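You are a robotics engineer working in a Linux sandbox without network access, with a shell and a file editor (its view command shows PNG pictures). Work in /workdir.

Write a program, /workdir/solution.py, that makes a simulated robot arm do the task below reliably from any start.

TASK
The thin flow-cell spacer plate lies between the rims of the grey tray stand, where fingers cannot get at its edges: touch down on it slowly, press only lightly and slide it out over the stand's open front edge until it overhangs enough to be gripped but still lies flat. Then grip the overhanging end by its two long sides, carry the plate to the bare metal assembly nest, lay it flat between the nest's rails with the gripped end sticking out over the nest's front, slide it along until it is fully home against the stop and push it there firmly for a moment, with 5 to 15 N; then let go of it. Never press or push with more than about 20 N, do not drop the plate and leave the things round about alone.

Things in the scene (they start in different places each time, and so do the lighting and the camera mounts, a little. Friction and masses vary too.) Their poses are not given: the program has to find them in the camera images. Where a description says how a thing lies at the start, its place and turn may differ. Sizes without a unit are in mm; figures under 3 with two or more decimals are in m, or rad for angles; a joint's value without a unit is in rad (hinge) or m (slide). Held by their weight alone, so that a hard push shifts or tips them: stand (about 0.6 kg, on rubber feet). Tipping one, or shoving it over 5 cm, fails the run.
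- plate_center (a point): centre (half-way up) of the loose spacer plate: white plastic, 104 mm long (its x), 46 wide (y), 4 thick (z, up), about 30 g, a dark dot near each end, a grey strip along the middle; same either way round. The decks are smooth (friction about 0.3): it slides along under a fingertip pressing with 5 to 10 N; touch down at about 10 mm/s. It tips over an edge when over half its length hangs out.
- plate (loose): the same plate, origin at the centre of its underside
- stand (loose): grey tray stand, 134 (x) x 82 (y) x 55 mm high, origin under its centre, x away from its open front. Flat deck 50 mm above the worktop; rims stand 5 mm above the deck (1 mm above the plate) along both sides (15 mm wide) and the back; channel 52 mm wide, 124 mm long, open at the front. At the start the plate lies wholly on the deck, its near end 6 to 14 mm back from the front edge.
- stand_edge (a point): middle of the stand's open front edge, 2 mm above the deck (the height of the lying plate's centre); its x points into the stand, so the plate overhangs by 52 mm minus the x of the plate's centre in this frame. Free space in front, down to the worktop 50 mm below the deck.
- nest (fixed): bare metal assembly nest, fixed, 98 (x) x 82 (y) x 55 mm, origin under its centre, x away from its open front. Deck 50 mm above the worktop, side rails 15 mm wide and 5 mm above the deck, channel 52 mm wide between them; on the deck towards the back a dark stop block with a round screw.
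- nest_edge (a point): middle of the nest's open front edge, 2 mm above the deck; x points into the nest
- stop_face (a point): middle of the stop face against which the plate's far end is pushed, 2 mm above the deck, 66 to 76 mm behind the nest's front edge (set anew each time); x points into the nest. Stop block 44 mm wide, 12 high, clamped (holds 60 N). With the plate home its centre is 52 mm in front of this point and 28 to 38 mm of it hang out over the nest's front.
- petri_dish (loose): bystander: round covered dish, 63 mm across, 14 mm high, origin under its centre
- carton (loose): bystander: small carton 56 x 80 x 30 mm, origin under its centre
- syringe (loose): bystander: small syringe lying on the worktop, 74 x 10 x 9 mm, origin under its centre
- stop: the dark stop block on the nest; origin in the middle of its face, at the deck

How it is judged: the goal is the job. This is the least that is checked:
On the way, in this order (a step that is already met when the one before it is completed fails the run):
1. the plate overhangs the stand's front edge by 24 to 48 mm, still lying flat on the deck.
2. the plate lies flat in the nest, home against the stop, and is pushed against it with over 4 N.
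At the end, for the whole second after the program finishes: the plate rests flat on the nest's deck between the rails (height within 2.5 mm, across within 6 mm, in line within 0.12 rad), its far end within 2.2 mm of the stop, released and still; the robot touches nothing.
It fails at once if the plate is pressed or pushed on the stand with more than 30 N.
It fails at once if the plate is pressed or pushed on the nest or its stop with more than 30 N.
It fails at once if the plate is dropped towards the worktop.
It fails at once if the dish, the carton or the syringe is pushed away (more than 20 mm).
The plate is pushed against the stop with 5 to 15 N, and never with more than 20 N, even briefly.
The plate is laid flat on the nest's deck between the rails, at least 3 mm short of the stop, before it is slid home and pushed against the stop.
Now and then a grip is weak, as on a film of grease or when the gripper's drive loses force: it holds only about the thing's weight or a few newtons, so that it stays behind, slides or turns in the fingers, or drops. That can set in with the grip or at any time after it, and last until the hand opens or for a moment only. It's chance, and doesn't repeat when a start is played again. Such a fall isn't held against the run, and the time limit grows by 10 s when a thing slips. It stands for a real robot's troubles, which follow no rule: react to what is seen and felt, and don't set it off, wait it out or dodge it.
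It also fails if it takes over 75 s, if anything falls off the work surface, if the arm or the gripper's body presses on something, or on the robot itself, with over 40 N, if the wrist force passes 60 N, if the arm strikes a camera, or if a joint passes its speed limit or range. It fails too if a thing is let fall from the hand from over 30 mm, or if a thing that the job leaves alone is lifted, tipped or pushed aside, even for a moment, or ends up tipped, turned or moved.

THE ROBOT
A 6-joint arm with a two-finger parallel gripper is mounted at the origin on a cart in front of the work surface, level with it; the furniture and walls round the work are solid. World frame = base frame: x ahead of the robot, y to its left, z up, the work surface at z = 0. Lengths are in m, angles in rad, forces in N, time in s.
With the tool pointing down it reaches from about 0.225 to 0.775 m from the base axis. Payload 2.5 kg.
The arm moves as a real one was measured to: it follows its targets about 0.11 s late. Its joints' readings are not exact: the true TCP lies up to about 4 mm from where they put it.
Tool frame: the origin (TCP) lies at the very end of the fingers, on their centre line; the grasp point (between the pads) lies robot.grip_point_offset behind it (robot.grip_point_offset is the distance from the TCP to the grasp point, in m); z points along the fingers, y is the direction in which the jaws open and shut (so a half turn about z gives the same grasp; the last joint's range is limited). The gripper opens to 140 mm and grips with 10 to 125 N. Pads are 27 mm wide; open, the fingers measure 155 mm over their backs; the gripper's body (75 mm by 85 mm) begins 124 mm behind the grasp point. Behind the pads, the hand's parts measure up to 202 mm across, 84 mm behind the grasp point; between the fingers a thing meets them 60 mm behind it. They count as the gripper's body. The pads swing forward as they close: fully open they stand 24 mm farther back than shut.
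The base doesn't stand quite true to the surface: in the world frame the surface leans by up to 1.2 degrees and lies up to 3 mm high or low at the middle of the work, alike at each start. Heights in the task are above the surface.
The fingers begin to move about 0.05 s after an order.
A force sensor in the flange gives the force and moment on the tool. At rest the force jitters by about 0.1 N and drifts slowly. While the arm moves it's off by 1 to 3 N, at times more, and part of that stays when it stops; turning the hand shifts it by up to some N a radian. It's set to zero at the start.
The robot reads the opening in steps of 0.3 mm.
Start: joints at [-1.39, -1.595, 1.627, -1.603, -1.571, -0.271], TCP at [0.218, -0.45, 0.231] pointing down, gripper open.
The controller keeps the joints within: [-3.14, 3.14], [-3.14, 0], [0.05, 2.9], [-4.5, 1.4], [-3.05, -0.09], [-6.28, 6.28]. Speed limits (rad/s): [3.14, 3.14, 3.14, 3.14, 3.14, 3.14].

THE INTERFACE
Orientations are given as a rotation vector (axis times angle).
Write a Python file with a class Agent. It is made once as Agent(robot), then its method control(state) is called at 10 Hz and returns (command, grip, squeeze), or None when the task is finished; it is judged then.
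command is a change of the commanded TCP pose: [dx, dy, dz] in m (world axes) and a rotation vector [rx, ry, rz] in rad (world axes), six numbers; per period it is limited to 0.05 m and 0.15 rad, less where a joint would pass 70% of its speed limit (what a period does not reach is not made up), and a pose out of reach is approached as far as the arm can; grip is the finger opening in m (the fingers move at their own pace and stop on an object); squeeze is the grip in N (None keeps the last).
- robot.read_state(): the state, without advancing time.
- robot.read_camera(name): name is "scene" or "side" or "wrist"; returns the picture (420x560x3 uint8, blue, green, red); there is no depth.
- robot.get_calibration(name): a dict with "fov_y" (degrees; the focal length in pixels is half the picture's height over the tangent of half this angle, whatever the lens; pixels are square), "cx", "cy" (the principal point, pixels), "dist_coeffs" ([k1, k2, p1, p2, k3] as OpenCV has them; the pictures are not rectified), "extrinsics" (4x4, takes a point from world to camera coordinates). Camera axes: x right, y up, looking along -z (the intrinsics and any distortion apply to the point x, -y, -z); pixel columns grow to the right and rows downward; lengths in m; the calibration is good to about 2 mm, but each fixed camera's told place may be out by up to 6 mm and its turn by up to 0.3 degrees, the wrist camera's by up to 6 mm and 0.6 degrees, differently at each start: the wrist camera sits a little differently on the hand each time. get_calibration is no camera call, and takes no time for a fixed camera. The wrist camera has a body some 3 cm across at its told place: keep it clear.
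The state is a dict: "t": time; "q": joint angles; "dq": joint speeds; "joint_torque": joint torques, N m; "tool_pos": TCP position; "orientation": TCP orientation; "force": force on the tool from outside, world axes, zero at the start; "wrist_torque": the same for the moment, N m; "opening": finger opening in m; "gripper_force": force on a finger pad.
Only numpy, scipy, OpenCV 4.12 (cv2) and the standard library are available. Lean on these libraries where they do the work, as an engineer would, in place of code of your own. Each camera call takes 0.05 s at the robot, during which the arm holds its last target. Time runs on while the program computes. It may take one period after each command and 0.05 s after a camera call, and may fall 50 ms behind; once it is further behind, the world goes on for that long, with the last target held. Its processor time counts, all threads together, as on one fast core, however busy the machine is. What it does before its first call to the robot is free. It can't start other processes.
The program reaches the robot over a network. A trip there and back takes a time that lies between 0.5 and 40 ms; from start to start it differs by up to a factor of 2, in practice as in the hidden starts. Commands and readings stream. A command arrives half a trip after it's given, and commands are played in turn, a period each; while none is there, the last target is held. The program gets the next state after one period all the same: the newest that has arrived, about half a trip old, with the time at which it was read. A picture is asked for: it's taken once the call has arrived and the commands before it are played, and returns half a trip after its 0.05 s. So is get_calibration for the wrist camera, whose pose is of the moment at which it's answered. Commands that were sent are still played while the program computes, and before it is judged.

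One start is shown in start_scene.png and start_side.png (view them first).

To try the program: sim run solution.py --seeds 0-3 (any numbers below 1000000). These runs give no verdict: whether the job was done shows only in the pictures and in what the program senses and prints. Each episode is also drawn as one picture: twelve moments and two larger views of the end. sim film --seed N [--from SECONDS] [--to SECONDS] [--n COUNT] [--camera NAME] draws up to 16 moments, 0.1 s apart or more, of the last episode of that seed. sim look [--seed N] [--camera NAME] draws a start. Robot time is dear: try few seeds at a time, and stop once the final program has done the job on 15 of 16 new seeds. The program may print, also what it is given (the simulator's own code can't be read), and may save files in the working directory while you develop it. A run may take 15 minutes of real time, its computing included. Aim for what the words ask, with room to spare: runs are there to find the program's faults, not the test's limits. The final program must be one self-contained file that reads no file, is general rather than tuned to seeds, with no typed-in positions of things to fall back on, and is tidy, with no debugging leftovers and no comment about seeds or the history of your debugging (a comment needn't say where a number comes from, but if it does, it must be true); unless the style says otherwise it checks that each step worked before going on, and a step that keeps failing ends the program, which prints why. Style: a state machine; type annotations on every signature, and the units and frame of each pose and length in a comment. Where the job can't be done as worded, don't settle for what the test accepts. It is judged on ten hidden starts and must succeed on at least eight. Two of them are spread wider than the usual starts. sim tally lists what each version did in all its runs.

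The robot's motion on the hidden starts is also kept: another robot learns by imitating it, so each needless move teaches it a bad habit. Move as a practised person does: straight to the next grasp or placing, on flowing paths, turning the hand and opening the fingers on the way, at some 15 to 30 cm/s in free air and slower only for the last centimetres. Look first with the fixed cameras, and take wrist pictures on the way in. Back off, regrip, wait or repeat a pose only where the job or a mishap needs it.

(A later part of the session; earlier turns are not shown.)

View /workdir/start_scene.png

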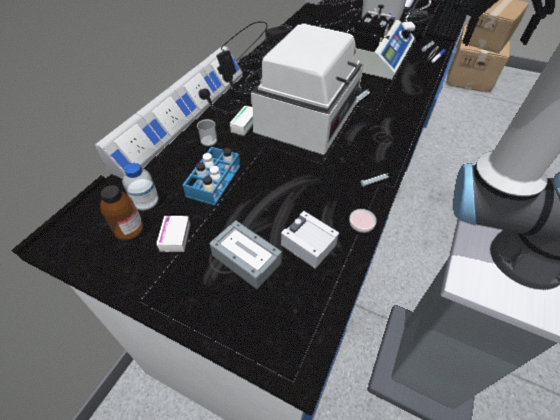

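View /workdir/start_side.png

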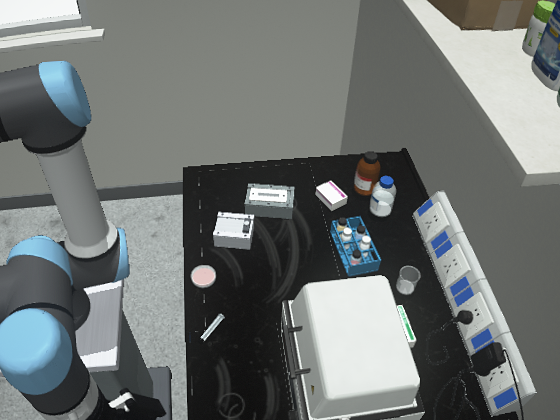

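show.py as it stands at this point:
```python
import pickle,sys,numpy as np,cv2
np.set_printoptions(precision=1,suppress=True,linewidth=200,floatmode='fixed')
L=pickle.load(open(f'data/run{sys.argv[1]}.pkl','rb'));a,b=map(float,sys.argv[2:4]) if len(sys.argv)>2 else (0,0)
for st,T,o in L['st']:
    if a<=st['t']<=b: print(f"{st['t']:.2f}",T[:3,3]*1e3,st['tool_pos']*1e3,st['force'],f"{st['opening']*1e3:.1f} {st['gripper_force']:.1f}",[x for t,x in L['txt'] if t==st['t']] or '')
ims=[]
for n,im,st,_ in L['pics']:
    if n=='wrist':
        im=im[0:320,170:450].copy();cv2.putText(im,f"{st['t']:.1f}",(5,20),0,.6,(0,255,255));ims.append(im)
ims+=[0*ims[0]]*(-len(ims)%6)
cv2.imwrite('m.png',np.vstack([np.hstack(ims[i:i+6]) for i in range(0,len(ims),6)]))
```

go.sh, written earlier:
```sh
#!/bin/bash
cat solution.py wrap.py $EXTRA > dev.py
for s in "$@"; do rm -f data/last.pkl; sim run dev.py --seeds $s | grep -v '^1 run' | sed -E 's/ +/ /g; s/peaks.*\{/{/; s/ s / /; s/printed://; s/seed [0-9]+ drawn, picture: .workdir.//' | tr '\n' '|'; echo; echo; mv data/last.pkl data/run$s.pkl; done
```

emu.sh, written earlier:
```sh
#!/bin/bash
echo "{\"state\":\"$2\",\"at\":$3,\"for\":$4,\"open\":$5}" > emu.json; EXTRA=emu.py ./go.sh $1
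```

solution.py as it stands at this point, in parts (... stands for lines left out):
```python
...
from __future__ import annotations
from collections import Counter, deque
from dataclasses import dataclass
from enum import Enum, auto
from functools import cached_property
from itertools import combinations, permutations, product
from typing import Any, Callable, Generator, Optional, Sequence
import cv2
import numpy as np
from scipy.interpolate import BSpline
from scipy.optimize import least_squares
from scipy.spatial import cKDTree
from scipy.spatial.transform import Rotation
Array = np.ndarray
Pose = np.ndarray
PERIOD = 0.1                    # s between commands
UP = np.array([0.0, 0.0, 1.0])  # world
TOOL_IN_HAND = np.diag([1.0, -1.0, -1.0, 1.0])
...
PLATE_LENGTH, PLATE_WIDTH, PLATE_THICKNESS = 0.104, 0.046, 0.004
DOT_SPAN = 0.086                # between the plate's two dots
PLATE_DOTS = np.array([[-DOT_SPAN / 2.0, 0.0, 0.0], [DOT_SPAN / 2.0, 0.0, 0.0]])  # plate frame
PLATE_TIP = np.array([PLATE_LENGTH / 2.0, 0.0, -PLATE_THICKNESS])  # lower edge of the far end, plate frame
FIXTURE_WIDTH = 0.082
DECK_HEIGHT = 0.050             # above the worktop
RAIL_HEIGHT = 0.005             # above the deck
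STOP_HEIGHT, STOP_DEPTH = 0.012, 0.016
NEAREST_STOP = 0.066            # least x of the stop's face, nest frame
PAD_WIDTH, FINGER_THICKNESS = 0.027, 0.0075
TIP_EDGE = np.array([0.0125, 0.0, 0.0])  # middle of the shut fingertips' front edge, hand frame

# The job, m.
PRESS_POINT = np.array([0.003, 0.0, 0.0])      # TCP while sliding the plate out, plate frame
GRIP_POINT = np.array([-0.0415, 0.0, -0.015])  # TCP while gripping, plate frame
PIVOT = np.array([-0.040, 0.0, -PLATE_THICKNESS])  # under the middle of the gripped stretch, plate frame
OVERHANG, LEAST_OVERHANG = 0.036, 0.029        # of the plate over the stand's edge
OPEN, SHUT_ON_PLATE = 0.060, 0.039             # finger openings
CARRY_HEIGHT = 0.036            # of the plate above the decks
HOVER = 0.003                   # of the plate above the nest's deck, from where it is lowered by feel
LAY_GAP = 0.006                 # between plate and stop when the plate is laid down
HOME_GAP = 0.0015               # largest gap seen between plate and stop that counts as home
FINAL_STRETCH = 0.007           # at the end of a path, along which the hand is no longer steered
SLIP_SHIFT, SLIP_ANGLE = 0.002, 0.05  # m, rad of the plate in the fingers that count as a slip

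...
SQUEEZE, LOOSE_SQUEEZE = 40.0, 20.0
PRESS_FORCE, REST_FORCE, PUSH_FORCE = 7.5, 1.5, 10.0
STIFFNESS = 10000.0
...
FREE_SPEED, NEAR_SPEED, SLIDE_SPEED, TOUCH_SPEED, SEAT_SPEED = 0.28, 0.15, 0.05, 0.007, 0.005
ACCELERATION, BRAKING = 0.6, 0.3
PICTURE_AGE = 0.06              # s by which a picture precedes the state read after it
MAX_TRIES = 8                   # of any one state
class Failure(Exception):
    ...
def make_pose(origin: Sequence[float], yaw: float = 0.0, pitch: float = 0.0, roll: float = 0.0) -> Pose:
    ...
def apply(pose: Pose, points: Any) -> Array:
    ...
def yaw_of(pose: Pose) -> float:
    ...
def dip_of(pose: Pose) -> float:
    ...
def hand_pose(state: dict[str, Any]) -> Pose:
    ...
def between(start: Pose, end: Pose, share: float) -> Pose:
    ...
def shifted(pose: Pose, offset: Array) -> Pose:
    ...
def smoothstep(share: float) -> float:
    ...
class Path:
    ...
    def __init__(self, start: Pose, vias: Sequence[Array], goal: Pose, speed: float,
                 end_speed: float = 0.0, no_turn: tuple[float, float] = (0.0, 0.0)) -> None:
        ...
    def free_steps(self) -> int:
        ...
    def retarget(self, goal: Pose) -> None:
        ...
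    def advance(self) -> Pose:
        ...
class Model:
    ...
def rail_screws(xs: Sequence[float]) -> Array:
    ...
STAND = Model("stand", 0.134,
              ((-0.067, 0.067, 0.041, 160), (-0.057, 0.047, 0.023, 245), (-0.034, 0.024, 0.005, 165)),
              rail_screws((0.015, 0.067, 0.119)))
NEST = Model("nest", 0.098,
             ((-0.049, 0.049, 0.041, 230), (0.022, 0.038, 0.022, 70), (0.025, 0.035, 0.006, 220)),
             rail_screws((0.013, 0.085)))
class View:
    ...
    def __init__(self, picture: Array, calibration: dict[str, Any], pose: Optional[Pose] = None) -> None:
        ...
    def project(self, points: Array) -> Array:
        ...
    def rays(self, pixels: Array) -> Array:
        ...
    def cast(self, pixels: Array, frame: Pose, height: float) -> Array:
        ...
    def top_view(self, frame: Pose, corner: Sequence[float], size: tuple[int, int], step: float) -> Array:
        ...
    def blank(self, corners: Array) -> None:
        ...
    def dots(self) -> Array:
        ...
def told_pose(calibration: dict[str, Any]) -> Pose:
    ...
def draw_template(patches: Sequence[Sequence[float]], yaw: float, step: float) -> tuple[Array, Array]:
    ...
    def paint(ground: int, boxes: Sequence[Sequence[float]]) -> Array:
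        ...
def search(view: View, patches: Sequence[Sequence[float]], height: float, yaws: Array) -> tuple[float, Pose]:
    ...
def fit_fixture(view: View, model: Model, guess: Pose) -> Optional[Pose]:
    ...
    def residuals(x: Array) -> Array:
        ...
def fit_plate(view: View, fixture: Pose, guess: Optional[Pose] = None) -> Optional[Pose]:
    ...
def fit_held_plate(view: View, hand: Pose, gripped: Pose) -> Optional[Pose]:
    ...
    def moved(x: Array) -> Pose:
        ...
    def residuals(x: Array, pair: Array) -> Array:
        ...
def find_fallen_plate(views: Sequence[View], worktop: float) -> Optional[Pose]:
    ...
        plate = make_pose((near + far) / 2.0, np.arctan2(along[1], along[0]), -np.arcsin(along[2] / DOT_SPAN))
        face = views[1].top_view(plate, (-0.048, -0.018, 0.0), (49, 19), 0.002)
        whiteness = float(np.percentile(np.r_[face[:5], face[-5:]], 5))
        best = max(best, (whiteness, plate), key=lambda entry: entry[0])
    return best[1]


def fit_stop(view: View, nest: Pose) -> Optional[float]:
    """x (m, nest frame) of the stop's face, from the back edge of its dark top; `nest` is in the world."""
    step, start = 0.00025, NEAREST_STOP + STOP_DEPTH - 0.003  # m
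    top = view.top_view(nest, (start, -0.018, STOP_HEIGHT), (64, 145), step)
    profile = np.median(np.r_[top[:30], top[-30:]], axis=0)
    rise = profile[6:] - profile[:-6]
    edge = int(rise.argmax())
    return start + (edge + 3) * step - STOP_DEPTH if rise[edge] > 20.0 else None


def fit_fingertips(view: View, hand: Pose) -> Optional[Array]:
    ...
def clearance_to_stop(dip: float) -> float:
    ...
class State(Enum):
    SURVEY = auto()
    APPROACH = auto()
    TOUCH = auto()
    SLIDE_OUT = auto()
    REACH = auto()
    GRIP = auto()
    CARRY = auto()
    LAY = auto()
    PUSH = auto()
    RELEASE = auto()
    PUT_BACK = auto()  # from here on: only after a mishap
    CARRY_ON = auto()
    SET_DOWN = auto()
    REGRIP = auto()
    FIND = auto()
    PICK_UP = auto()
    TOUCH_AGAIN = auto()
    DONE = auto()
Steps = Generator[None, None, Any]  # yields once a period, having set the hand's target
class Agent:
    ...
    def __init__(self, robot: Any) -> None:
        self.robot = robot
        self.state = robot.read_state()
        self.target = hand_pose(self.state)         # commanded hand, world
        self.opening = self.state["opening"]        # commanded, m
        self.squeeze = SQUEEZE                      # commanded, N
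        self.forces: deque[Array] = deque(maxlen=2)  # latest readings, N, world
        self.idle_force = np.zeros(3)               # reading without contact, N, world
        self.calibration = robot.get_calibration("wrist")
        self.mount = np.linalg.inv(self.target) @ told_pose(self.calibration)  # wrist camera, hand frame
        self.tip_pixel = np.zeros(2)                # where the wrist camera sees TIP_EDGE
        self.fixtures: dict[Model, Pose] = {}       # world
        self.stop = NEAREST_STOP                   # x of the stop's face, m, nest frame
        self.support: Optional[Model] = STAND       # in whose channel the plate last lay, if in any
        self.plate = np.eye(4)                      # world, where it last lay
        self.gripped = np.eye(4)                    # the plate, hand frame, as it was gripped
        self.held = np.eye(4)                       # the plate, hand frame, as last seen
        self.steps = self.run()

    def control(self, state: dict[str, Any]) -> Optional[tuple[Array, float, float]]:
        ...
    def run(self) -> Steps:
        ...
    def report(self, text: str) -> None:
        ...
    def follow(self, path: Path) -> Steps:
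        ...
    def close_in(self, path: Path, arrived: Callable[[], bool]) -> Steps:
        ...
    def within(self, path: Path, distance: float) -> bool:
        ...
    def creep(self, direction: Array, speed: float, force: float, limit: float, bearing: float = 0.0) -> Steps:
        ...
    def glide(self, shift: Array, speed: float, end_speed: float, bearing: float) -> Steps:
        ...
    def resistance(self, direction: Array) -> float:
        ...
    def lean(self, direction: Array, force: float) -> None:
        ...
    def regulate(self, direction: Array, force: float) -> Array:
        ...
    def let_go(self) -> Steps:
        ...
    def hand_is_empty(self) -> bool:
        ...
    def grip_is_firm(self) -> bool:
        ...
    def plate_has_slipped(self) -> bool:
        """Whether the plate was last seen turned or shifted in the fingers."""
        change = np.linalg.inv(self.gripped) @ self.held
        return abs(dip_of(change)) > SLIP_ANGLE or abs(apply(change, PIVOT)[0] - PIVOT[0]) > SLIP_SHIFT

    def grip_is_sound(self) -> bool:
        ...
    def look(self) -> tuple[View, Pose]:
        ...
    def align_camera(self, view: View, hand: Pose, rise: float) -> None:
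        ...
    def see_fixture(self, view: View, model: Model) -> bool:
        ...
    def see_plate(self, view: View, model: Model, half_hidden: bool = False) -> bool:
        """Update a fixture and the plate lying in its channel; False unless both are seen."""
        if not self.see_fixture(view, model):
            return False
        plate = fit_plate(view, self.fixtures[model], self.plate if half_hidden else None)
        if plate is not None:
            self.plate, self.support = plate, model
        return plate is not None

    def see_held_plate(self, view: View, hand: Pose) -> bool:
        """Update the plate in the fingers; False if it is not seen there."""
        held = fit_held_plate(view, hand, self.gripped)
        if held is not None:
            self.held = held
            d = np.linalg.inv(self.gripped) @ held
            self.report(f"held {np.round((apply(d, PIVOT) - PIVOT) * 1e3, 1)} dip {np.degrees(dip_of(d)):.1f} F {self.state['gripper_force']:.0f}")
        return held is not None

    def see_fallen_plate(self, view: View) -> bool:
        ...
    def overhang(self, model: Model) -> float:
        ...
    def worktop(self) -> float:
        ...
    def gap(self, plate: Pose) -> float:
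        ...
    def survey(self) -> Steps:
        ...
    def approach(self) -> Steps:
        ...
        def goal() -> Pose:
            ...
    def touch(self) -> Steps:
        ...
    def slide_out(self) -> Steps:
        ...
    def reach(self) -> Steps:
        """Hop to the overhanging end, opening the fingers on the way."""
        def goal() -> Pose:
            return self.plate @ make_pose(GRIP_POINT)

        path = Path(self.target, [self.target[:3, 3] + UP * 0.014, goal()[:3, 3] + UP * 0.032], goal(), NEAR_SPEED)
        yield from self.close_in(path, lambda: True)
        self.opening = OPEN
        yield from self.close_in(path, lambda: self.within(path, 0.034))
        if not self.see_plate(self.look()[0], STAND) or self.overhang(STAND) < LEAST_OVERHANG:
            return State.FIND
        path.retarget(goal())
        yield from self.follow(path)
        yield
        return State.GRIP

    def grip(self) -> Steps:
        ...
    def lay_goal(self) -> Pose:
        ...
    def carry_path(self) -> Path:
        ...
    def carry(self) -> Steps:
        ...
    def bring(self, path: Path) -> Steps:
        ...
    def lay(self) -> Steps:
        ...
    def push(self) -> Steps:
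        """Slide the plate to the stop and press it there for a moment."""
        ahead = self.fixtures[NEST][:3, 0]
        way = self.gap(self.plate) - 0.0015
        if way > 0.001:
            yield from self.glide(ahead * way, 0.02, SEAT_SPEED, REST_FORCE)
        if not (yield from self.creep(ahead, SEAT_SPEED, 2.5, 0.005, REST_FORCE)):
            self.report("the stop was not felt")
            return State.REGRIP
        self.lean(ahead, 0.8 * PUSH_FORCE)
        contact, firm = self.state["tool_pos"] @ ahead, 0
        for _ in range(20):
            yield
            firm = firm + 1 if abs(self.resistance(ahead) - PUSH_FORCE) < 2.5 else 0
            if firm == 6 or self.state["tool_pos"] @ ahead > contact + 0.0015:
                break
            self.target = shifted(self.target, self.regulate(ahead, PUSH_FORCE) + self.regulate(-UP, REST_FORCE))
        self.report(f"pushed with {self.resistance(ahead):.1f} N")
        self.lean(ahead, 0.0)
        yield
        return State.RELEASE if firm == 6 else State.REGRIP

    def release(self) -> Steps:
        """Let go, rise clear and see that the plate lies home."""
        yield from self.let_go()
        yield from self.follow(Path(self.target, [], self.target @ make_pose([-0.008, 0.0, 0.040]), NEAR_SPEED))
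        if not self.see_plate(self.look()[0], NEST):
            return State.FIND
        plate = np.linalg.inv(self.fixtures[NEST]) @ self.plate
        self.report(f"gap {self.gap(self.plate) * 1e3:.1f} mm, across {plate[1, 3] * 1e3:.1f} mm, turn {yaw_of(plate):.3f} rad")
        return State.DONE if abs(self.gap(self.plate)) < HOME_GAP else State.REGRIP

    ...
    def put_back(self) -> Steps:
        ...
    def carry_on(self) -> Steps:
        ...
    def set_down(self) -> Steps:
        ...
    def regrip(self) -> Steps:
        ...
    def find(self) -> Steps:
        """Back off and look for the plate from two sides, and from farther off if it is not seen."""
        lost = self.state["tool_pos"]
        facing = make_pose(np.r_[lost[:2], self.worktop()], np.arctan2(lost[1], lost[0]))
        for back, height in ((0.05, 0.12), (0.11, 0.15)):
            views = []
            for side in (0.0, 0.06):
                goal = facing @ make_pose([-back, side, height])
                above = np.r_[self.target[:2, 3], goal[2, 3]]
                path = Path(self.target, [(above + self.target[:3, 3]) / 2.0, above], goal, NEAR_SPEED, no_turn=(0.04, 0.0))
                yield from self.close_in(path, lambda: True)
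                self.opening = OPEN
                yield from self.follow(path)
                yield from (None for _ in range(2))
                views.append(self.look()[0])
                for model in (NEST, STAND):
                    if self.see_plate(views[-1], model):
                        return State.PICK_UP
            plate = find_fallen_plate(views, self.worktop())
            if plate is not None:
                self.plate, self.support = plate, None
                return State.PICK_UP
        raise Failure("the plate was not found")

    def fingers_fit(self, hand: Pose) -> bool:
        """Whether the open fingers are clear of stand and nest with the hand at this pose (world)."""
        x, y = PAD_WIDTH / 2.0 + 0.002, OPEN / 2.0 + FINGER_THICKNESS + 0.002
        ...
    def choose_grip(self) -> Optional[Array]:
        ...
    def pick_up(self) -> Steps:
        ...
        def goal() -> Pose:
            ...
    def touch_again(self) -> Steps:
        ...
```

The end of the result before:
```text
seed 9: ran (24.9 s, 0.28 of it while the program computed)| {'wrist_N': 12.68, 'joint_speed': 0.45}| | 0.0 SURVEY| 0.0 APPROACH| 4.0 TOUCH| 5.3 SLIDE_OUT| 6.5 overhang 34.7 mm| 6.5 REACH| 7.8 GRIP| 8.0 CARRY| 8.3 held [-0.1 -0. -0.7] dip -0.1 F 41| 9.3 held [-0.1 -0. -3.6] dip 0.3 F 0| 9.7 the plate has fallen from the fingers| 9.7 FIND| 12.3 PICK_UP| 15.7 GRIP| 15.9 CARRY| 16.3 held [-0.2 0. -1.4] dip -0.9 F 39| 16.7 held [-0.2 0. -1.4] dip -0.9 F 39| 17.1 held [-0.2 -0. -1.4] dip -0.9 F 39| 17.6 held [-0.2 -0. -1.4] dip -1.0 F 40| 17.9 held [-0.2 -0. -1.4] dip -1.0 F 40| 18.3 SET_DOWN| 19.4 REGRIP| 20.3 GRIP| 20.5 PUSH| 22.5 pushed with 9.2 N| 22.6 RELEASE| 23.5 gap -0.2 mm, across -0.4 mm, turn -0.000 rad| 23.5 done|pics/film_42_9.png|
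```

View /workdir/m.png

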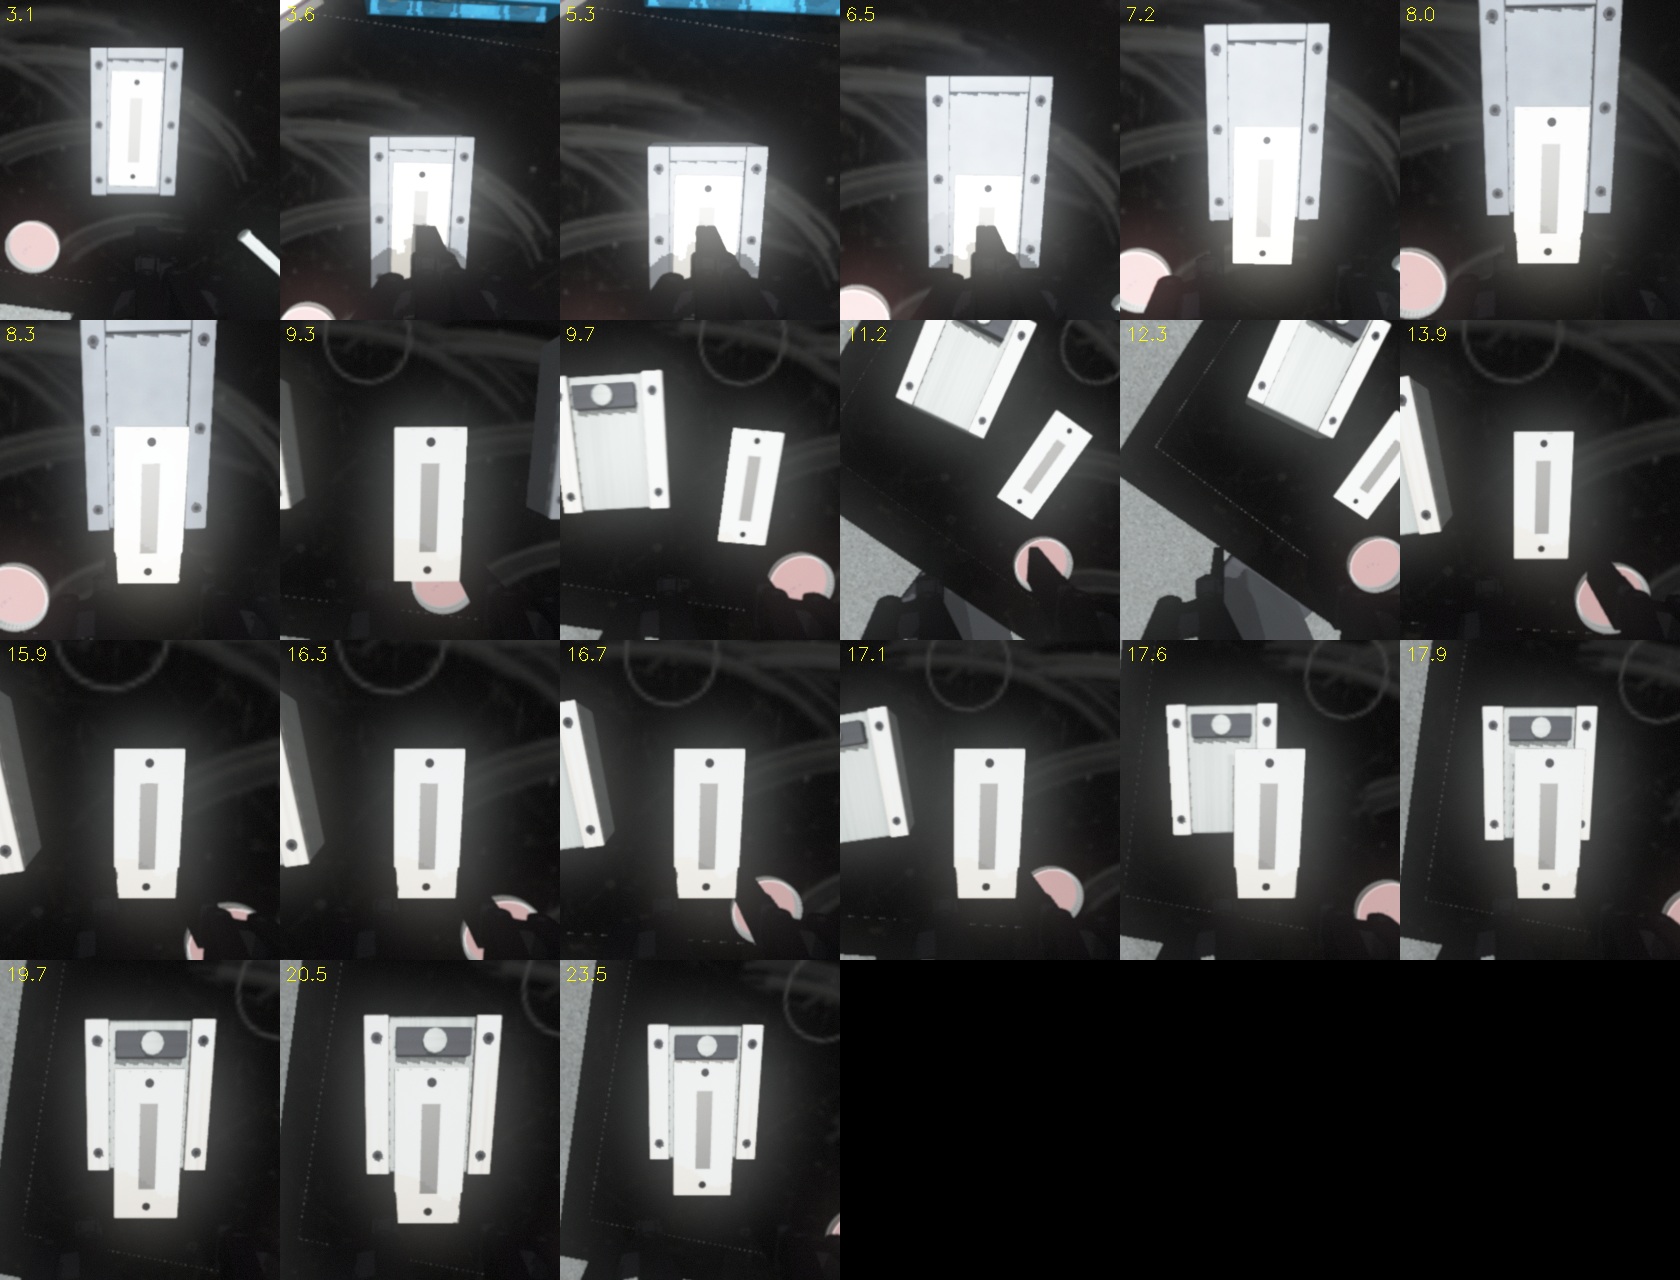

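```bash
cd /workdir; sed -i 's/np.arctan2(lost\[1\], lost\[0\]))/yaw_of(self.fixtures[NEST]))/' solution.py
./emu.sh 10 CARRY 1.0 20 0.0459; python3 show.py 10 8 13; cp m.png m1.png; ./emu.sh 7 CARRY 0.7 0.15 0.05; python3 show.py 7; cp m.png m2.png;  ./emu.sh 8 CARRY 1.45 0.15 0.05; python3 show.py 8;python3 -c "
import cv2,numpy as np
cv2.imwrite('m.png',np.vstack([cv2.imread(f)[320:] for f in('m1.png','m2.png','m.png')]))"
```

View /workdir/m.png

```text
seed 10: ran (20.13 s, 0.27 of it while the program computed)| {'wrist_N': 15.95, 'joint_speed': 0.31}| | 0.0 SURVEY| 0.0 APPROACH| 4.4 TOUCH| 5.5 SLIDE_OUT| 6.8 overhang 34.8 mm| 6.8 REACH| 8.0 GRIP| 8.2 CARRY| 8.6 held [-0.2 0. -1.1] dip 0.1 F 41| 9.4 held [-0.1 -0. -0.7] dip -0.3 F 4| 9.6 held [-1. 0. -0.6] dip 34.5 F 1| 9.7 the plate has swung down in the fingers| 9.7 CARRY_ON| 10.1 held [-1.4 0. -1.1] dip 44.7 F 1| 10.6 held [-1.5 0. -1.1] dip 44.6 F 1| 11.0 held [-1.4 0. -1.4] dip 44.7 F 1| 11.4 held [-1.4 0. -1.3] dip 44.7 F 1| 11.7 SET_DOWN| 14.8 REGRIP| 15.5 GRIP| 15.7 PUSH| 17.8 pushed with 9.4 N| 17.9 RELEASE| 18.8 gap -0.5 mm, across 1.0 mm, turn 0.002 rad| 18.8 done|pics/film_43_10.png|

8.03 [423.7 229.7  40.2] [423.6 229.7  40.6] [-0.3 -1.5  0.2] 60.0 0.0 ['GRIP']
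8.13 [423.7 229.7  40.2] [423.7 229.7  40.3] [-0.4 -1.5  0.4] 52.2 0.0 
8.23 [423.7 229.7  43.0] [423.8 229.7  40.4] [-1.2 -1.5  3.6] 43.4 41.1 ['CARRY']
8.40 [423.7 229.7  51.3] [423.7 229.7  40.8] [-0.2 -1.4 -0.1] 43.4 40.9 
8.50 [423.7 229.7  60.1] [423.5 229.7  43.6] [ 0.1 -1.9 -1.5] 43.4 40.9 
8.60 [423.7 229.6  66.3] [423.6 229.7  50.7] [-0.4 -1.5  0.6] 43.4 40.9 ['held [-0.2  0.  -1.1] dip 0.1 F 41']
8.77 [425.3 225.4  70.7] [423.7 229.7  60.5] [-1.0 -1.5 -1.4] 43.4 40.9 
8.87 [429.1 214.8  73.7] [424.0 228.9  65.5] [-0.9 -0.8 -0.8] 43.4 40.9 
8.97 [435.0 198.6  75.1] [425.6 224.7  70.0] [-0.9 -0.4 -0.7] 43.4 40.9 
9.07 [442.8 177.1  75.2] [429.2 214.8  73.2] [-0.3 -1.4  0.3] 43.4 40.9 
9.17 [451.9 152.0  75.2] [435.0 199.2  74.7] [-0.1  0.4  0.4] 43.4 40.9 
9.27 [461.0 126.7  75.2] [442.6 178.5  75.1] [-0.7 -1.3 -1.0] 43.4 40.9 
9.37 [470.2 101.4  75.3] [451.4 154.4  75.2] [-0.3 -1.2 -0.9] 45.8 3.7 ['held [-0.1 -0.  -0.7] dip -0.3 F 4']
9.53 [479.4  76.1  75.7] [462.0 124.4  75.2] [-0.9  1.4 -0.7] 45.8 1.4 
9.63 [479.4  76.1  78.7] [469.8 103.4  75.3] [ 0.2  0.7 -0.2] 45.8 1.4 ['held [-1.   0.  -0.6] dip 34.5 F 1']
9.80 [479.4  76.1  87.5] [478.7  77.7  76.0] [-0.0 -3.3 -0.6] 45.8 1.4 
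9.90 [479.4  76.1 101.3] [479.1  76.3  79.2] [ 0.0 -1.2 -1.2] 45.8 1.4 
10.00 [479.4  76.1 113.2] [479.2  76.2  87.5] [-1.2 -1.2 -2.0] 45.8 1.4 
10.10 [479.8  76.1 122.5] [479.4  76.1  99.8] [-0.7 -2.0 -0.7] 45.8 1.4 ['held [-1.4  0.  -1.1] dip 44.7 F 1']
10.26 [482.1  72.9 129.1] [479.5  76.1 113.7] [ 0.2 -2.2 -0.9] 45.8 1.4 
10.36 [487.6  63.7 133.1] [480.1  75.6 121.3] [ 0.2 -1.0 -1.3] 45.8 1.4 
10.46 [495.9  48.7 134.7] [482.6  72.2 128.0] [ 0.8 -1.7 -1.3] 45.8 1.4 
10.56 [506.0  30.0 136.3] [487.8  63.6 132.3] [-0.3 -2.0 -0.1] 45.8 1.4 ['held [-1.5  0.  -1.1] dip 44.6 F 1']
10.72 [515.2  13.7 138.1] [496.9  47.0 134.8] [-0.3 -0.3 -0.8] 45.8 1.4 
10.82 [523.0   0.1 139.5] [505.3  31.9 136.3] [-0.5 -2.2  0.5] 45.8 1.4 
10.92 [529.4 -10.7 140.0] [514.2  15.8 137.9] [ 0.2 -1.0 -0.4] 45.8 1.4 
11.02 [534.2 -18.6 139.6] [522.1   2.0 139.2] [ 0.6 -1.4 -1.6] 45.8 1.4 ['held [-1.4  0.  -1.4] dip 44.7 F 1']
11.18 [537.3 -23.8 136.0] [529.6 -11.0 139.8] [ 0.4 -0.8 -0.4] 45.8 1.4 
11.28 [538.8 -26.6 126.6] [533.7 -17.6 139.1] [-0.0 -1.8  0.8] 45.8 1.4 
11.38 [539.7 -28.2 119.7] [536.9 -22.9 135.4] [ 0.4 -1.7  0.5] 45.8 1.4 ['held [-1.4  0.  -1.3] dip 44.7 F 1']
11.53 [539.7 -28.3 114.8] [538.8 -26.6 126.2] [ 0.9 -0.9 -0.0] 45.8 1.4 
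11.63 [539.8 -28.3 112.8] [539.5 -27.8 120.5] [ 0.4 -1.5  0.9] 45.8 1.4 
11.73 [539.8 -28.3 112.8] [539.6 -28.2 115.7] [ 0.7 -2.2 -0.3] 45.8 1.4 ['SET_DOWN']
11.83 [539.8 -28.3 108.8] [539.6 -28.3 113.3] [ 0.1 -1.5 -0.2] 45.8 1.4 
11.93 [537.7 -28.7 104.4] [539.8 -28.4 112.3] [ 0.2 -1.7  0.2] 45.8 1.4 
12.03 [535.9 -29.0 100.4] [539.4 -28.4 109.0] [ 1.5 -1.2 -0.3] 45.8 1.4 
12.13 [534.3 -29.3  97.3] [537.9 -28.7 104.8] [ 0.9 -1.4  0.0] 45.8 1.4 
12.23 [532.9 -29.6  94.0] [536.1 -29.0 100.9] [ 0.8 -3.0  0.2] 45.8 1.4 
12.33 [531.7 -29.8  90.7] [534.5 -29.3  97.6] [ 0.6 -2.5  0.1] 45.8 1.4 
12.43 [530.6 -30.0  87.3] [533.1 -29.5  94.3] [ 0.5 -2.5  1.2] 45.8 1.4 
12.53 [529.7 -30.1  83.7] [531.8 -29.8  91.0] [ 0.2 -1.9 -0.1] 45.8 1.4 
12.63 [528.9 -30.3  80.2] [530.8 -30.0  87.6] [ 0.6 -1.5  0.3] 45.8 1.4 
12.73 [528.3 -30.4  76.5] [529.8 -30.1  84.1] [ 0.8 -1.6  0.7] 45.8 1.4 
12.83 [527.8 -30.5  72.8] [529.0 -30.3  80.5] [ 0.3 -1.9  0.5] 45.8 1.4 
12.93 [527.3 -30.6  69.0] [528.4 -30.4  76.8] [ 1.0 -1.8  0.8] 45.8 1.4 
seed 7: ran (24.16 s, 0.29 of it while the program computed)| {'wrist_N': 11.97, 'joint_speed': 0.3}| | 0.0 SURVEY| 0.0 APPROACH| 3.8 TOUCH| 5.1 SLIDE_OUT| 6.3 overhang 34.5 mm| 6.3 REACH| 7.5 GRIP| 7.8 CARRY| 8.1 held [-0.1 -0. -0.4] dip 0.4 F 41| 8.6 held [ 0.4 -0. -3.1] dip -2.8 F 0| 9.0 the plate has fallen from the fingers| 9.0 FIND| 11.5 PICK_UP| 14.7 GRIP| 14.9 CARRY| 15.2 held [-0.4 -0. -2.9] dip -2.0 F 39| 15.6 held [-0.4 0. -2.9] dip -2.0 F 39| 16.1 held [-0.5 0. -2.9] dip -1.8 F 39| 16.5 held [-0.5 0. -3. ] dip -1.7 F 39| 16.7 held [-0.6 0. -2.8] dip -1.5 F 39| 17.2 held [-0.5 -0. -3. ] dip -1.7 F 39| 17.5 held [-0.5 -0. -3. ] dip -1.7 F 39| 17.9 SET_DOWN| 18.7 REGRIP| 19.5 GRIP| 19.7 PUSH| 21.8 pushed with 9.0 N| 21.9 RELEASE| 22.8 gap -0.0 mm, across 0.6 mm, turn 0.004 rad| 22.8 done|pics/film_44_7.png|

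seed 8: ran (16.81 s, 0.28 of it while the program computed)| {'wrist_N': 11.28, 'joint_speed': 0.31}| | 0.0 SURVEY| 0.0 APPROACH| 4.4 TOUCH| 5.6 SLIDE_OUT| 6.8 overhang 34.6 mm| 6.8 REACH| 8.1 GRIP| 8.3 CARRY| 8.6 held [-0.1 0. -0.5] dip 0.2 F 41| 9.5 held [-0.1 0. -0.5] dip 0.2 F 41| 9.9 held [ 0.1 -0. -3. ] dip -0.5 F 0| 10.1 the plate has swung down in the fingers| 10.1 CARRY_ON| 10.4 the plate has fallen from the fingers| 10.4 FIND| 15.4 giving up: the plate was not found|pics/film_45_8.png|
```

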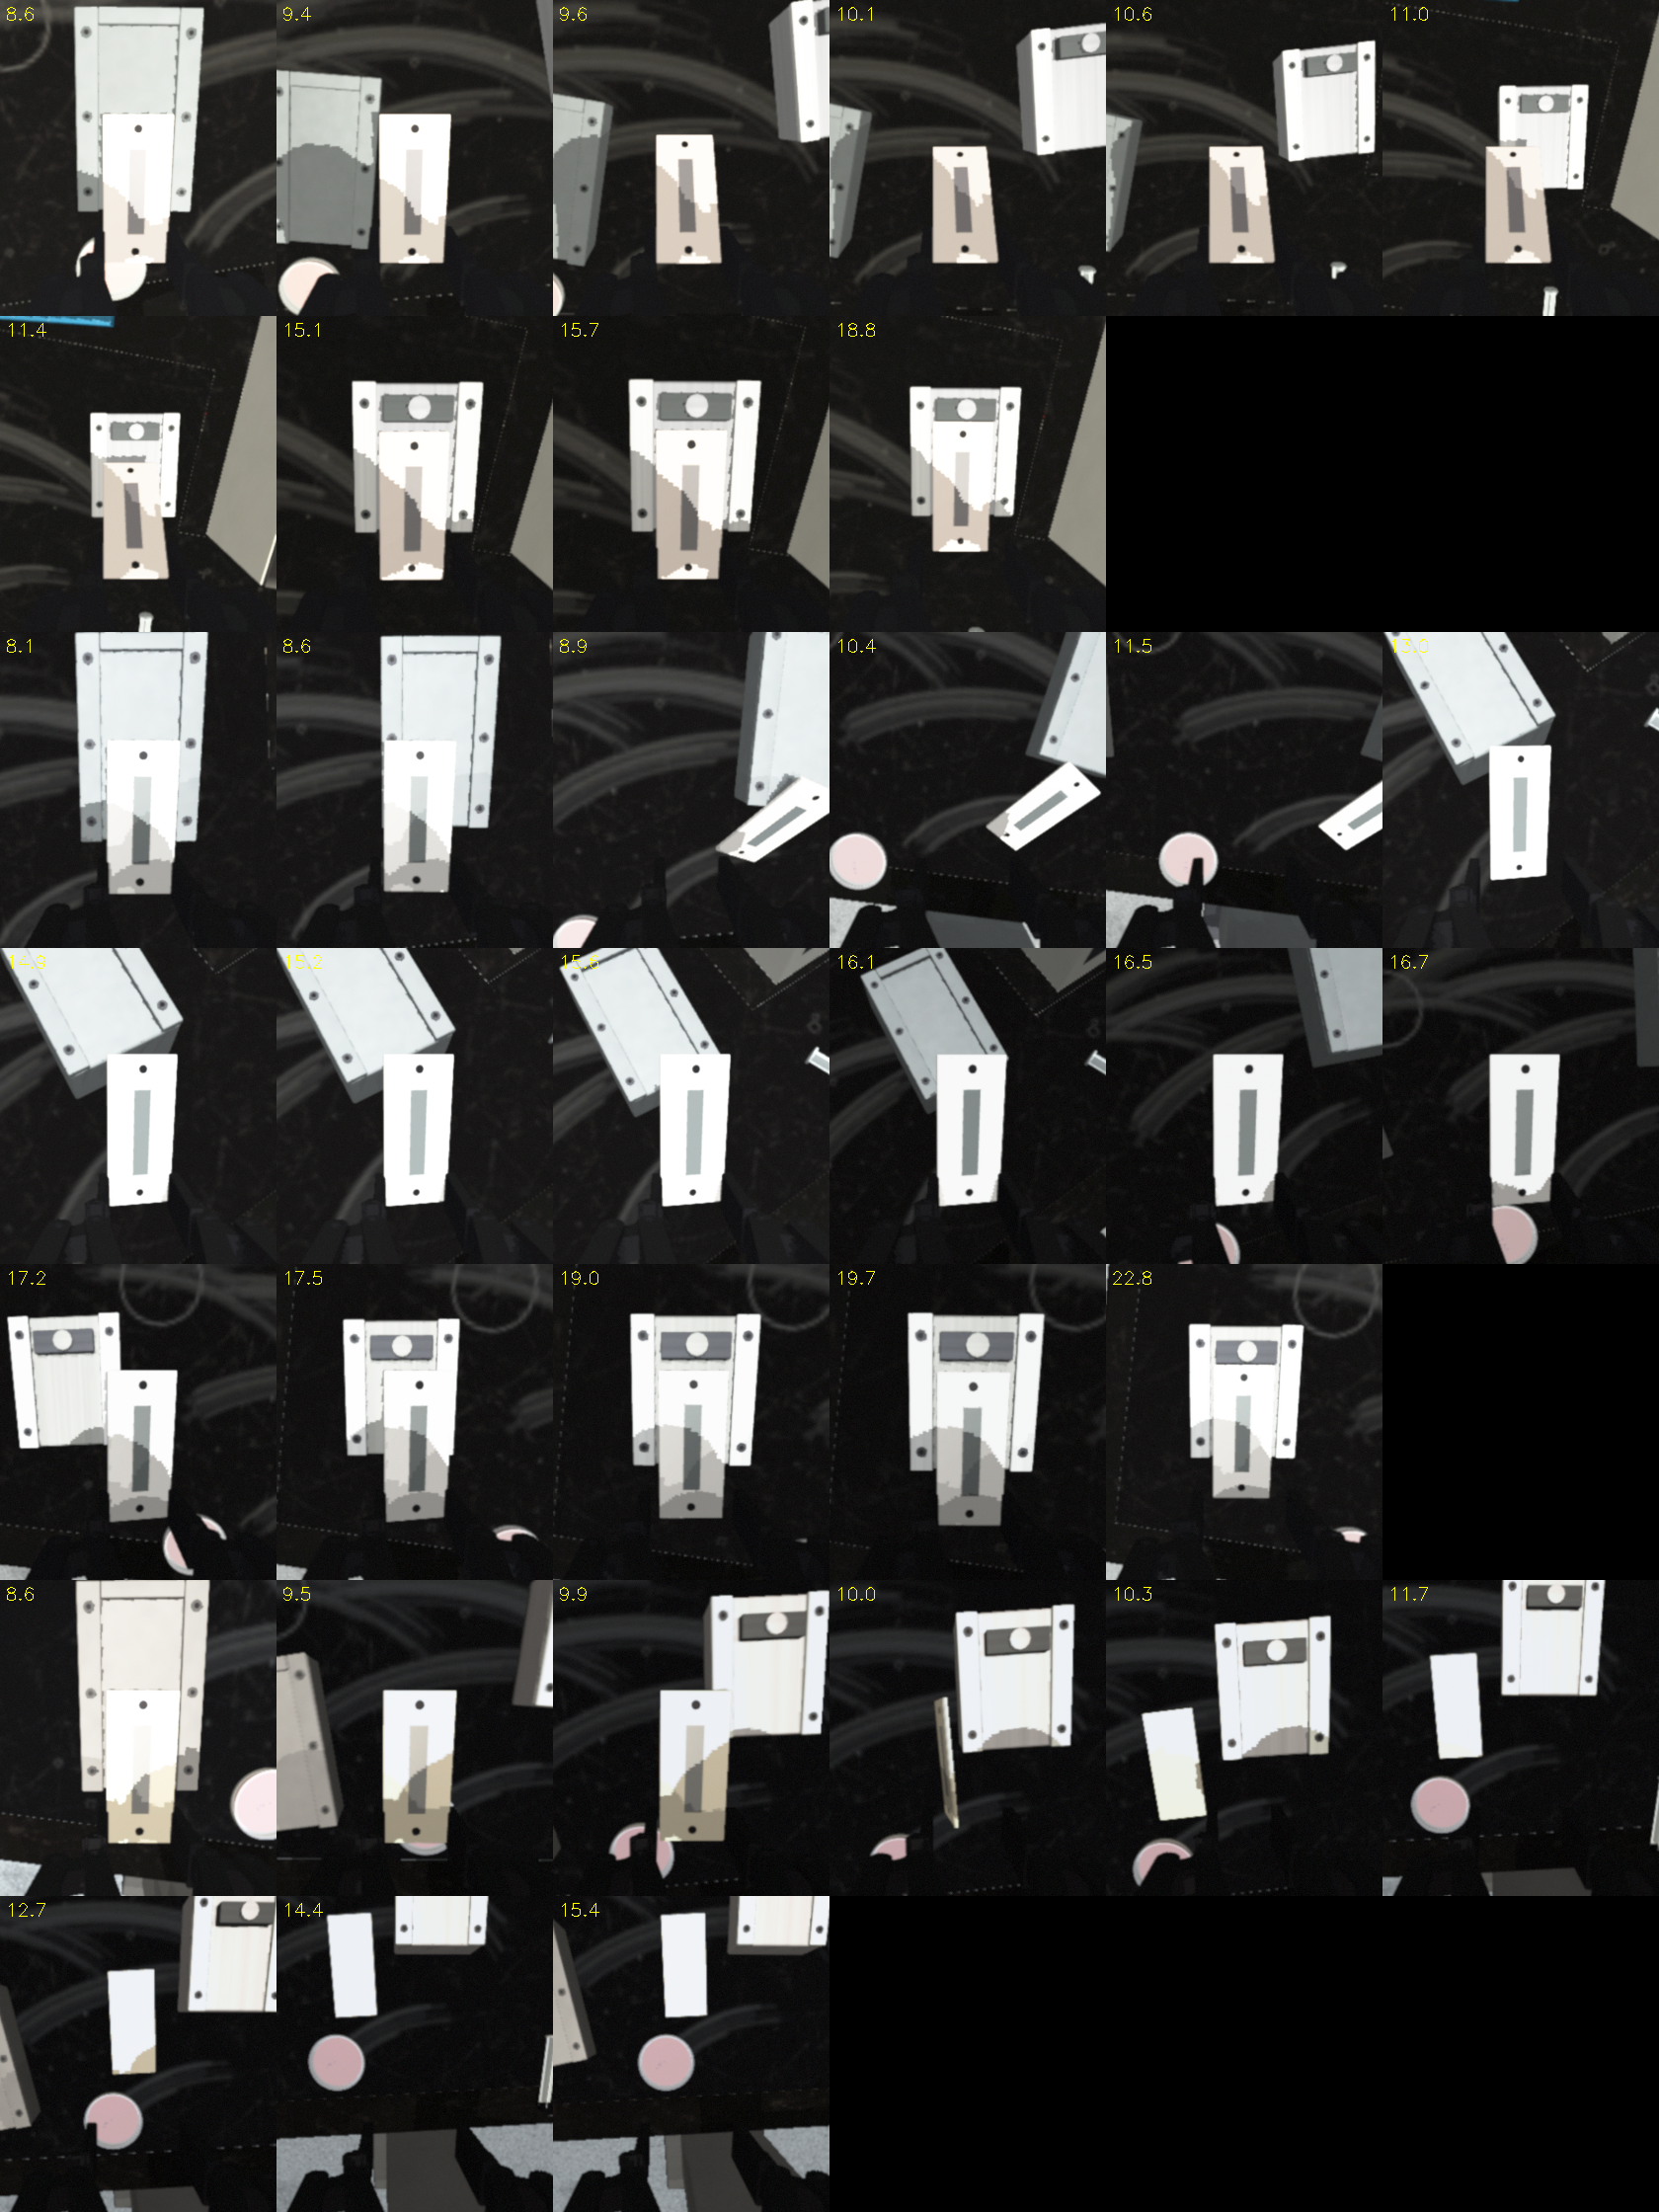

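```bash
cd /workdir; python3 - <<'E'
s=open('solution.py').read()
def rep(a,b,new):
    global s
    i=s.index(a);j=s.index(b,i) if b else len(s);s=s[:i]+new+s[j:]
def sub(a,b):
    global s
    assert a in s,a
    s=s.replace(a,b)
sub("CARRY_HEIGHT = 0.036 ","CARRY_HEIGHT = 0.032 ")
sub('def fit_stop(','''def bright_patches(view: View, frame: Pose, corner: Sequence[float], size: tuple[int, int]) -> list[Array]:
    """Outlines (m, x and y in the frame) of what is bright on a level grid of `size` mm from `corner` (m).

    The frame's pose is in the world.
    """
    top = view.top_view(frame, corner, size, 0.001).astype(np.uint8)
    mask = cv2.threshold(top, 0, 1, cv2.THRESH_BINARY + cv2.THRESH_OTSU)[1]
    mask = cv2.morphologyEx(mask, cv2.MORPH_OPEN, np.ones((13, 13), np.uint8))
    outlines = cv2.findContours(mask, cv2.RETR_EXTERNAL, cv2.CHAIN_APPROX_NONE)[0]
    return [outline[:, 0] * 0.001 + corner[:2] for outline in outlines]


def find_blank_plate(view: View, worktop: float) -> Optional[Pose]:
    """The plate in the world, from its outline, lying blank side up on the worktop (z, m)."""
    height = worktop + PLATE_THICKNESS
    for outline in bright_patches(view, np.eye(4), (*(view.pose[:2, 3] - 0.25), height), (500, 500)):
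        centre, sides, angle = cv2.minAreaRect(outline.astype(np.float32))
        if np.allclose(sorted(sides), (PLATE_WIDTH, PLATE_LENGTH), atol=0.005):
            yaw = np.radians(angle if sides[0] > sides[1] else angle + 90.0)
            return make_pose((*centre, height), yaw if np.dot(centre, (np.cos(yaw), np.sin(yaw))) > 0.0 else yaw + np.pi)
    return None


def fit_blank_plate(view: View, fixture: Pose) -> Optional[Pose]:
    """The plate in the world, from the end that overhangs the fixture (world), when it lies blank side up."""
    for outline in bright_patches(view, fixture, (-0.056, -0.032, PLATE_THICKNESS), (52, 65)):
        sides = outline[outline[:, 0] > outline[:, 0].max() - 0.002, 1]
        end = outline[(np.abs(outline[:, 1]) < 0.015) & (outline[:, 0] < -0.015), 0]
        if abs(np.ptp(sides) - PLATE_WIDTH) < 0.004 and abs(sides.min() + sides.max()) < 0.009 and len(end):
            centre = (np.median(end) - 0.0005 + PLATE_LENGTH / 2.0, (sides.min() + sides.max()) / 2.0, PLATE_THICKNESS)
            return fixture @ make_pose(centre)
    return None


def fit_stop(''')
sub("        plate = fit_plate(view, self.fixtures[model], self.plate if half_hidden else None)\n","""        if self.blank_side_up:
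            plate = fit_blank_plate(view, self.fixtures[model])
        else:
            plate = fit_plate(view, self.fixtures[model], self.plate if half_hidden else None)
""")
sub("        held = fit_held_plate(view, hand, self.gripped)\n","        held = self.gripped if self.blank_side_up else fit_held_plate(view, hand, self.gripped)\n")
sub("        self.gripped = np.eye(4) ","        self.blank_side_up = False                  # after a fall, the plate's markings may face down\n        self.laid_short = False                     # whether it has lain in the nest, clear of the stop\n        self.gripped = np.eye(4) ")
rep("            plate = find_fallen_plate(views","        raise Failure(\"the plate was not found",'''            plate = find_fallen_plate(views, self.worktop())
            self.blank_side_up = plate is None
            for view in views:
                plate = find_blank_plate(view, self.worktop()) if plate is None else plate
            if plate is not None:
                self.report("the plate lies " + ("blank side up" if self.blank_side_up else "outside the channels"))
                self.plate, self.support = plate, None
                return State.PICK_UP
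''')
sub('''        lost = self.state["tool_pos"]
''','''        lost = self.state["tool_pos"]
        self.target = shifted(self.target, UP * max(lost[2] - self.target[2, 3], 0.0))
''')
sub("if not self.see_plate(self.look()[0], STAND) or","if not self.see_plate(self.look()[0], STAND, half_hidden=True) or")
sub("if not self.see_plate(self.look()[0], NEST):","if not self.see_plate(self.look()[0], NEST, half_hidden=True):")
sub('''        way = self.gap(self.plate) - 0.0015
''','''        gap = self.gap(self.plate)
        if not self.laid_short and gap < LAY_GAP - 0.002:  # it fell or slipped in nearly home
            yield from self.glide(ahead * (gap - LAY_GAP), 0.02, 0.0, REST_FORCE)
            gap = LAY_GAP
        self.laid_short = True
        way = gap - 0.0015
''')
sub('''        return abs(dip_of(change)) > SLIP_ANGLE or abs(apply(change, PIVOT)[0] - PIVOT[0]) > SLIP_SHIFT
''','''        along, _, up = np.abs(apply(change, PIVOT) - PIVOT)
        return abs(dip_of(change)) > SLIP_ANGLE or along > SLIP_SHIFT or up > 2.0 * SLIP_SHIFT
''')
open('solution.py','w').write(s)
E
./emu.sh 8 CARRY 1.43 0.15 0.05; ./go.sh 11 12 13 14 15 16 17 18
```

```text
seed 8: ran (24.51 s, 0.27 of it while the program computed)| {'wrist_N': 20.96, 'joint_speed': 0.31}| | 0.0 SURVEY| 0.0 APPROACH| 4.4 TOUCH| 5.6 SLIDE_OUT| 6.8 overhang 34.6 mm| 6.8 REACH| 8.1 GRIP| 8.3 CARRY| 8.6 held [-0.1 0. -0.4] dip -0.0 F 41| 9.5 held [-0.1 0. -0.4] dip 0.0 F 41| 9.9 held [ 0.1 0. -3. ] dip -0.7 F 0| 10.2 the plate has fallen from the fingers| 10.2 FIND| 12.7 the plate lies outside the channels| 12.7 PICK_UP| 15.5 GRIP| 15.7 CARRY| 16.0 held [ 0. -0. 0.1] dip 0.1 F 39| 16.4 held [ 0. -0. 0.1] dip 0.2 F 39| 16.9 held [0. 0. 0.1] dip 0.1 F 39| 17.1 held [0. 0. 0.1] dip 0.2 F 39| 17.6 held [ 0. -0. 0.1] dip 0.2 F 39| 17.9 SET_DOWN| 19.0 REGRIP| 19.9 GRIP| 20.1 PUSH| 22.1 pushed with 9.1 N| 22.2 RELEASE| 23.1 gap -0.1 mm, across 0.1 mm, turn -0.001 rad| 23.1 done|pics/film_46_8.png|

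seed 11: ran (15.57 s, 0.28 of it while the program computed)| {'wrist_N': 15.21, 'joint_speed': 0.27}| | 0.0 SURVEY| 0.0 APPROACH| 4.4 TOUCH| 5.5 SLIDE_OUT| 6.7 overhang 34.4 mm| 6.7 REACH| 8.0 GRIP| 8.2 CARRY| 8.5 held [-0.1 -0. -0.4] dip 0.1 F 41| 9.4 held [-0. 0. -0.6] dip -0.1 F 41| 9.8 held [-0. -0. -0.6] dip 0.0 F 41| 10.1 held [-0. -0. -0.6] dip 0.0 F 41| 10.5 LAY| 11.2 held [-0. 0. -0.6] dip -0.6 F 41| 11.2 laid 5.5 mm short of the stop| 11.2 PUSH| 13.2 pushed with 9.4 N| 13.3 RELEASE| 14.2 gap -0.3 mm, across -0.6 mm, turn -0.001 rad| 14.2 done|pics/film_47_11.png|

seed 12: ran (17.77 s, 0.31 of it while the program computed)| {'wrist_N': 13.6, 'joint_speed': 0.24}| | 0.0 SURVEY| 0.0 APPROACH| 4.1 TOUCH| 5.6 SLIDE_OUT| 7.0 overhang 34.6 mm| 7.0 REACH| 8.2 GRIP| 8.4 CARRY| 8.6 the plate does not come up properly| 8.6 PUT_BACK| 8.6 held [-0.2 0. -0.8] dip 0.9 F 2| 8.6 REGRIP| 9.6 GRIP| 9.8 CARRY| 10.1 held [-0.2 0. -0.9] dip 0.1 F 41| 11.2 held [-0.2 0. -0.9] dip 0.1 F 41| 11.6 held [-0.2 0. -0.9] dip 0.0 F 41| 11.9 held [-0.2 0. -0.9] dip 0.1 F 41| 12.2 LAY| 13.3 held [-0.1 0. -0.8] dip -1.2 F 41| 13.3 laid 5.4 mm short of the stop| 13.3 PUSH| 15.4 pushed with 9.4 N| 15.5 RELEASE| 16.4 gap -0.3 mm, across -0.5 mm, turn 0.001 rad| 16.4 done|pics/film_48_12.png|

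seed 13: ran (15.77 s, 0.26 of it while the program computed)| {'wrist_N': 11.61, 'joint_speed': 0.26}| | 0.0 SURVEY| 0.0 APPROACH| 4.0 TOUCH| 5.5 SLIDE_OUT| 6.8 overhang 34.3 mm| 6.8 REACH| 8.0 GRIP| 8.2 CARRY| 8.6 held [-0.2 0. -1.2] dip -0.3 F 41| 9.2 held [-0.2 0. -1.2] dip -0.2 F 41| 9.7 held [-0.2 0. -1.3] dip -0.3 F 41| 10.0 held [-0.2 0. -1.3] dip -0.3 F 41| 10.3 LAY| 11.4 held [-0.2 0. -1.2] dip -1.0 F 41| 11.4 laid 6.0 mm short of the stop| 11.4 PUSH| 13.4 pushed with 8.7 N| 13.5 RELEASE| 14.4 gap -0.4 mm, across -0.7 mm, turn 0.001 rad| 14.4 done|pics/film_49_13.png|

seed 14: ran (5.23 s, 0.32 of it while the program computed)| {'wrist_N': 2.24, 'joint_speed': 0.21}| | 0.0 SURVEY| 0.0 APPROACH| 3.9 giving up: the plate and the fingertips were not seen over the stand|pics/film_50_14.png|

seed 15: ran (17.09 s, 0.28 of it while the program computed)| {'wrist_N': 12.89, 'joint_speed': 0.29}| | 0.0 SURVEY| 0.0 APPROACH| 4.8 TOUCH| 6.3 SLIDE_OUT| 7.6 overhang 34.7 mm| 7.6 REACH| 8.8 GRIP| 9.1 CARRY| 9.4 held [-0.1 -0. -0.7] dip 0.3 F 41| 10.7 held [-0.1 0. -0.7] dip 0.2 F 41| 11.2 held [-0.2 0. -0.6] dip 0.4 F 41| 11.4 held [-0.2 0. -0.7] dip 0.4 F 41| 11.8 LAY| 12.7 held [-0.2 0. -0.7] dip -0.6 F 41| 12.7 laid 5.7 mm short of the stop| 12.7 PUSH| 14.7 pushed with 9.4 N| 14.8 RELEASE| 15.7 gap -0.1 mm, across -0.1 mm, turn 0.000 rad| 15.7 done|pics/film_51_15.png|

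seed 16: ran (16.08 s, 0.25 of it while the program computed)| {'wrist_N': 17.81, 'joint_speed': 0.29}| | 0.0 SURVEY| 0.0 APPROACH| 4.0 TOUCH| 5.5 SLIDE_OUT| 6.9 overhang 35.2 mm| 6.9 REACH| 8.1 GRIP| 8.3 CARRY| 8.7 held [-0.2 -0. -0.9] dip -0.1 F 41| 9.4 held [-0.2 -0. -0.7] dip 0.2 F 41| 9.9 held [-0.2 -0. -0.4] dip 0.4 F 41| 10.2 held [-0.2 -0. -0.7] dip 0.1 F 41| 10.6 LAY| 11.7 held [-0.2 0. -0.4] dip -0.7 F 41| 11.7 laid 6.4 mm short of the stop| 11.7 PUSH| 13.7 pushed with 9.2 N| 13.8 RELEASE| 14.7 gap -0.1 mm, across -0.1 mm, turn -0.002 rad| 14.7 done|pics/film_52_16.png|

seed 17: ran (16.97 s, 0.27 of it while the program computed)| {'wrist_N': 14.42, 'joint_speed': 0.28}| | 0.0 SURVEY| 0.0 APPROACH| 4.8 TOUCH| 6.5 SLIDE_OUT| 7.6 overhang 35.0 mm| 7.6 REACH| 8.8 GRIP| 9.0 CARRY| 9.4 held [-0.1 0. -0.8] dip 0.0 F 41| 10.5 held [-0.1 -0. -0.6] dip -0.1 F 41| 10.9 held [-0.1 0. -0.5] dip 0.1 F 41| 11.2 held [-0.1 -0. -0.6] dip 0.0 F 41| 11.5 LAY| 12.5 held [-0.2 -0. -0.3] dip -0.2 F 42| 12.5 laid 5.6 mm short of the stop| 12.5 PUSH| 14.6 pushed with 9.2 N| 14.7 RELEASE| 15.6 gap -0.1 mm, across 0.7 mm, turn -0.001 rad| 15.6 done|pics/film_53_17.png|

seed 18: ran (20.62 s, 0.27 of it while the program computed)| {'wrist_N': 12.92, 'joint_speed': 0.26}| | 0.0 SURVEY| 0.0 APPROACH| 4.2 TOUCH| 5.7 SLIDE_OUT| 6.8 overhang 34.7 mm| 6.8 REACH| 8.0 GRIP| 8.2 CARRY| 8.6 held [-0.2 -0. -1.3] dip -1.2 F 41| 9.4 held [-0.1 -0. -0.9] dip 1.3 F 41| 9.7 held [-0.1 0. -0.9] dip 1.2 F 41| 10.2 LAY| 11.7 REGRIP| 12.4 GRIP| 12.6 PUSH| 13.9 the stop was not felt| 13.9 REGRIP| 14.6 GRIP| 14.8 PUSH| 15.8 the stop was not felt| 15.8 REGRIP| 16.6 GRIP| 16.8 PUSH| 18.3 pushed with 9.3 N| 18.4 RELEASE| 19.3 gap 0.2 mm, across 0.5 mm, turn -0.009 rad| 19.3 done|pics/film_54_18.png|
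```

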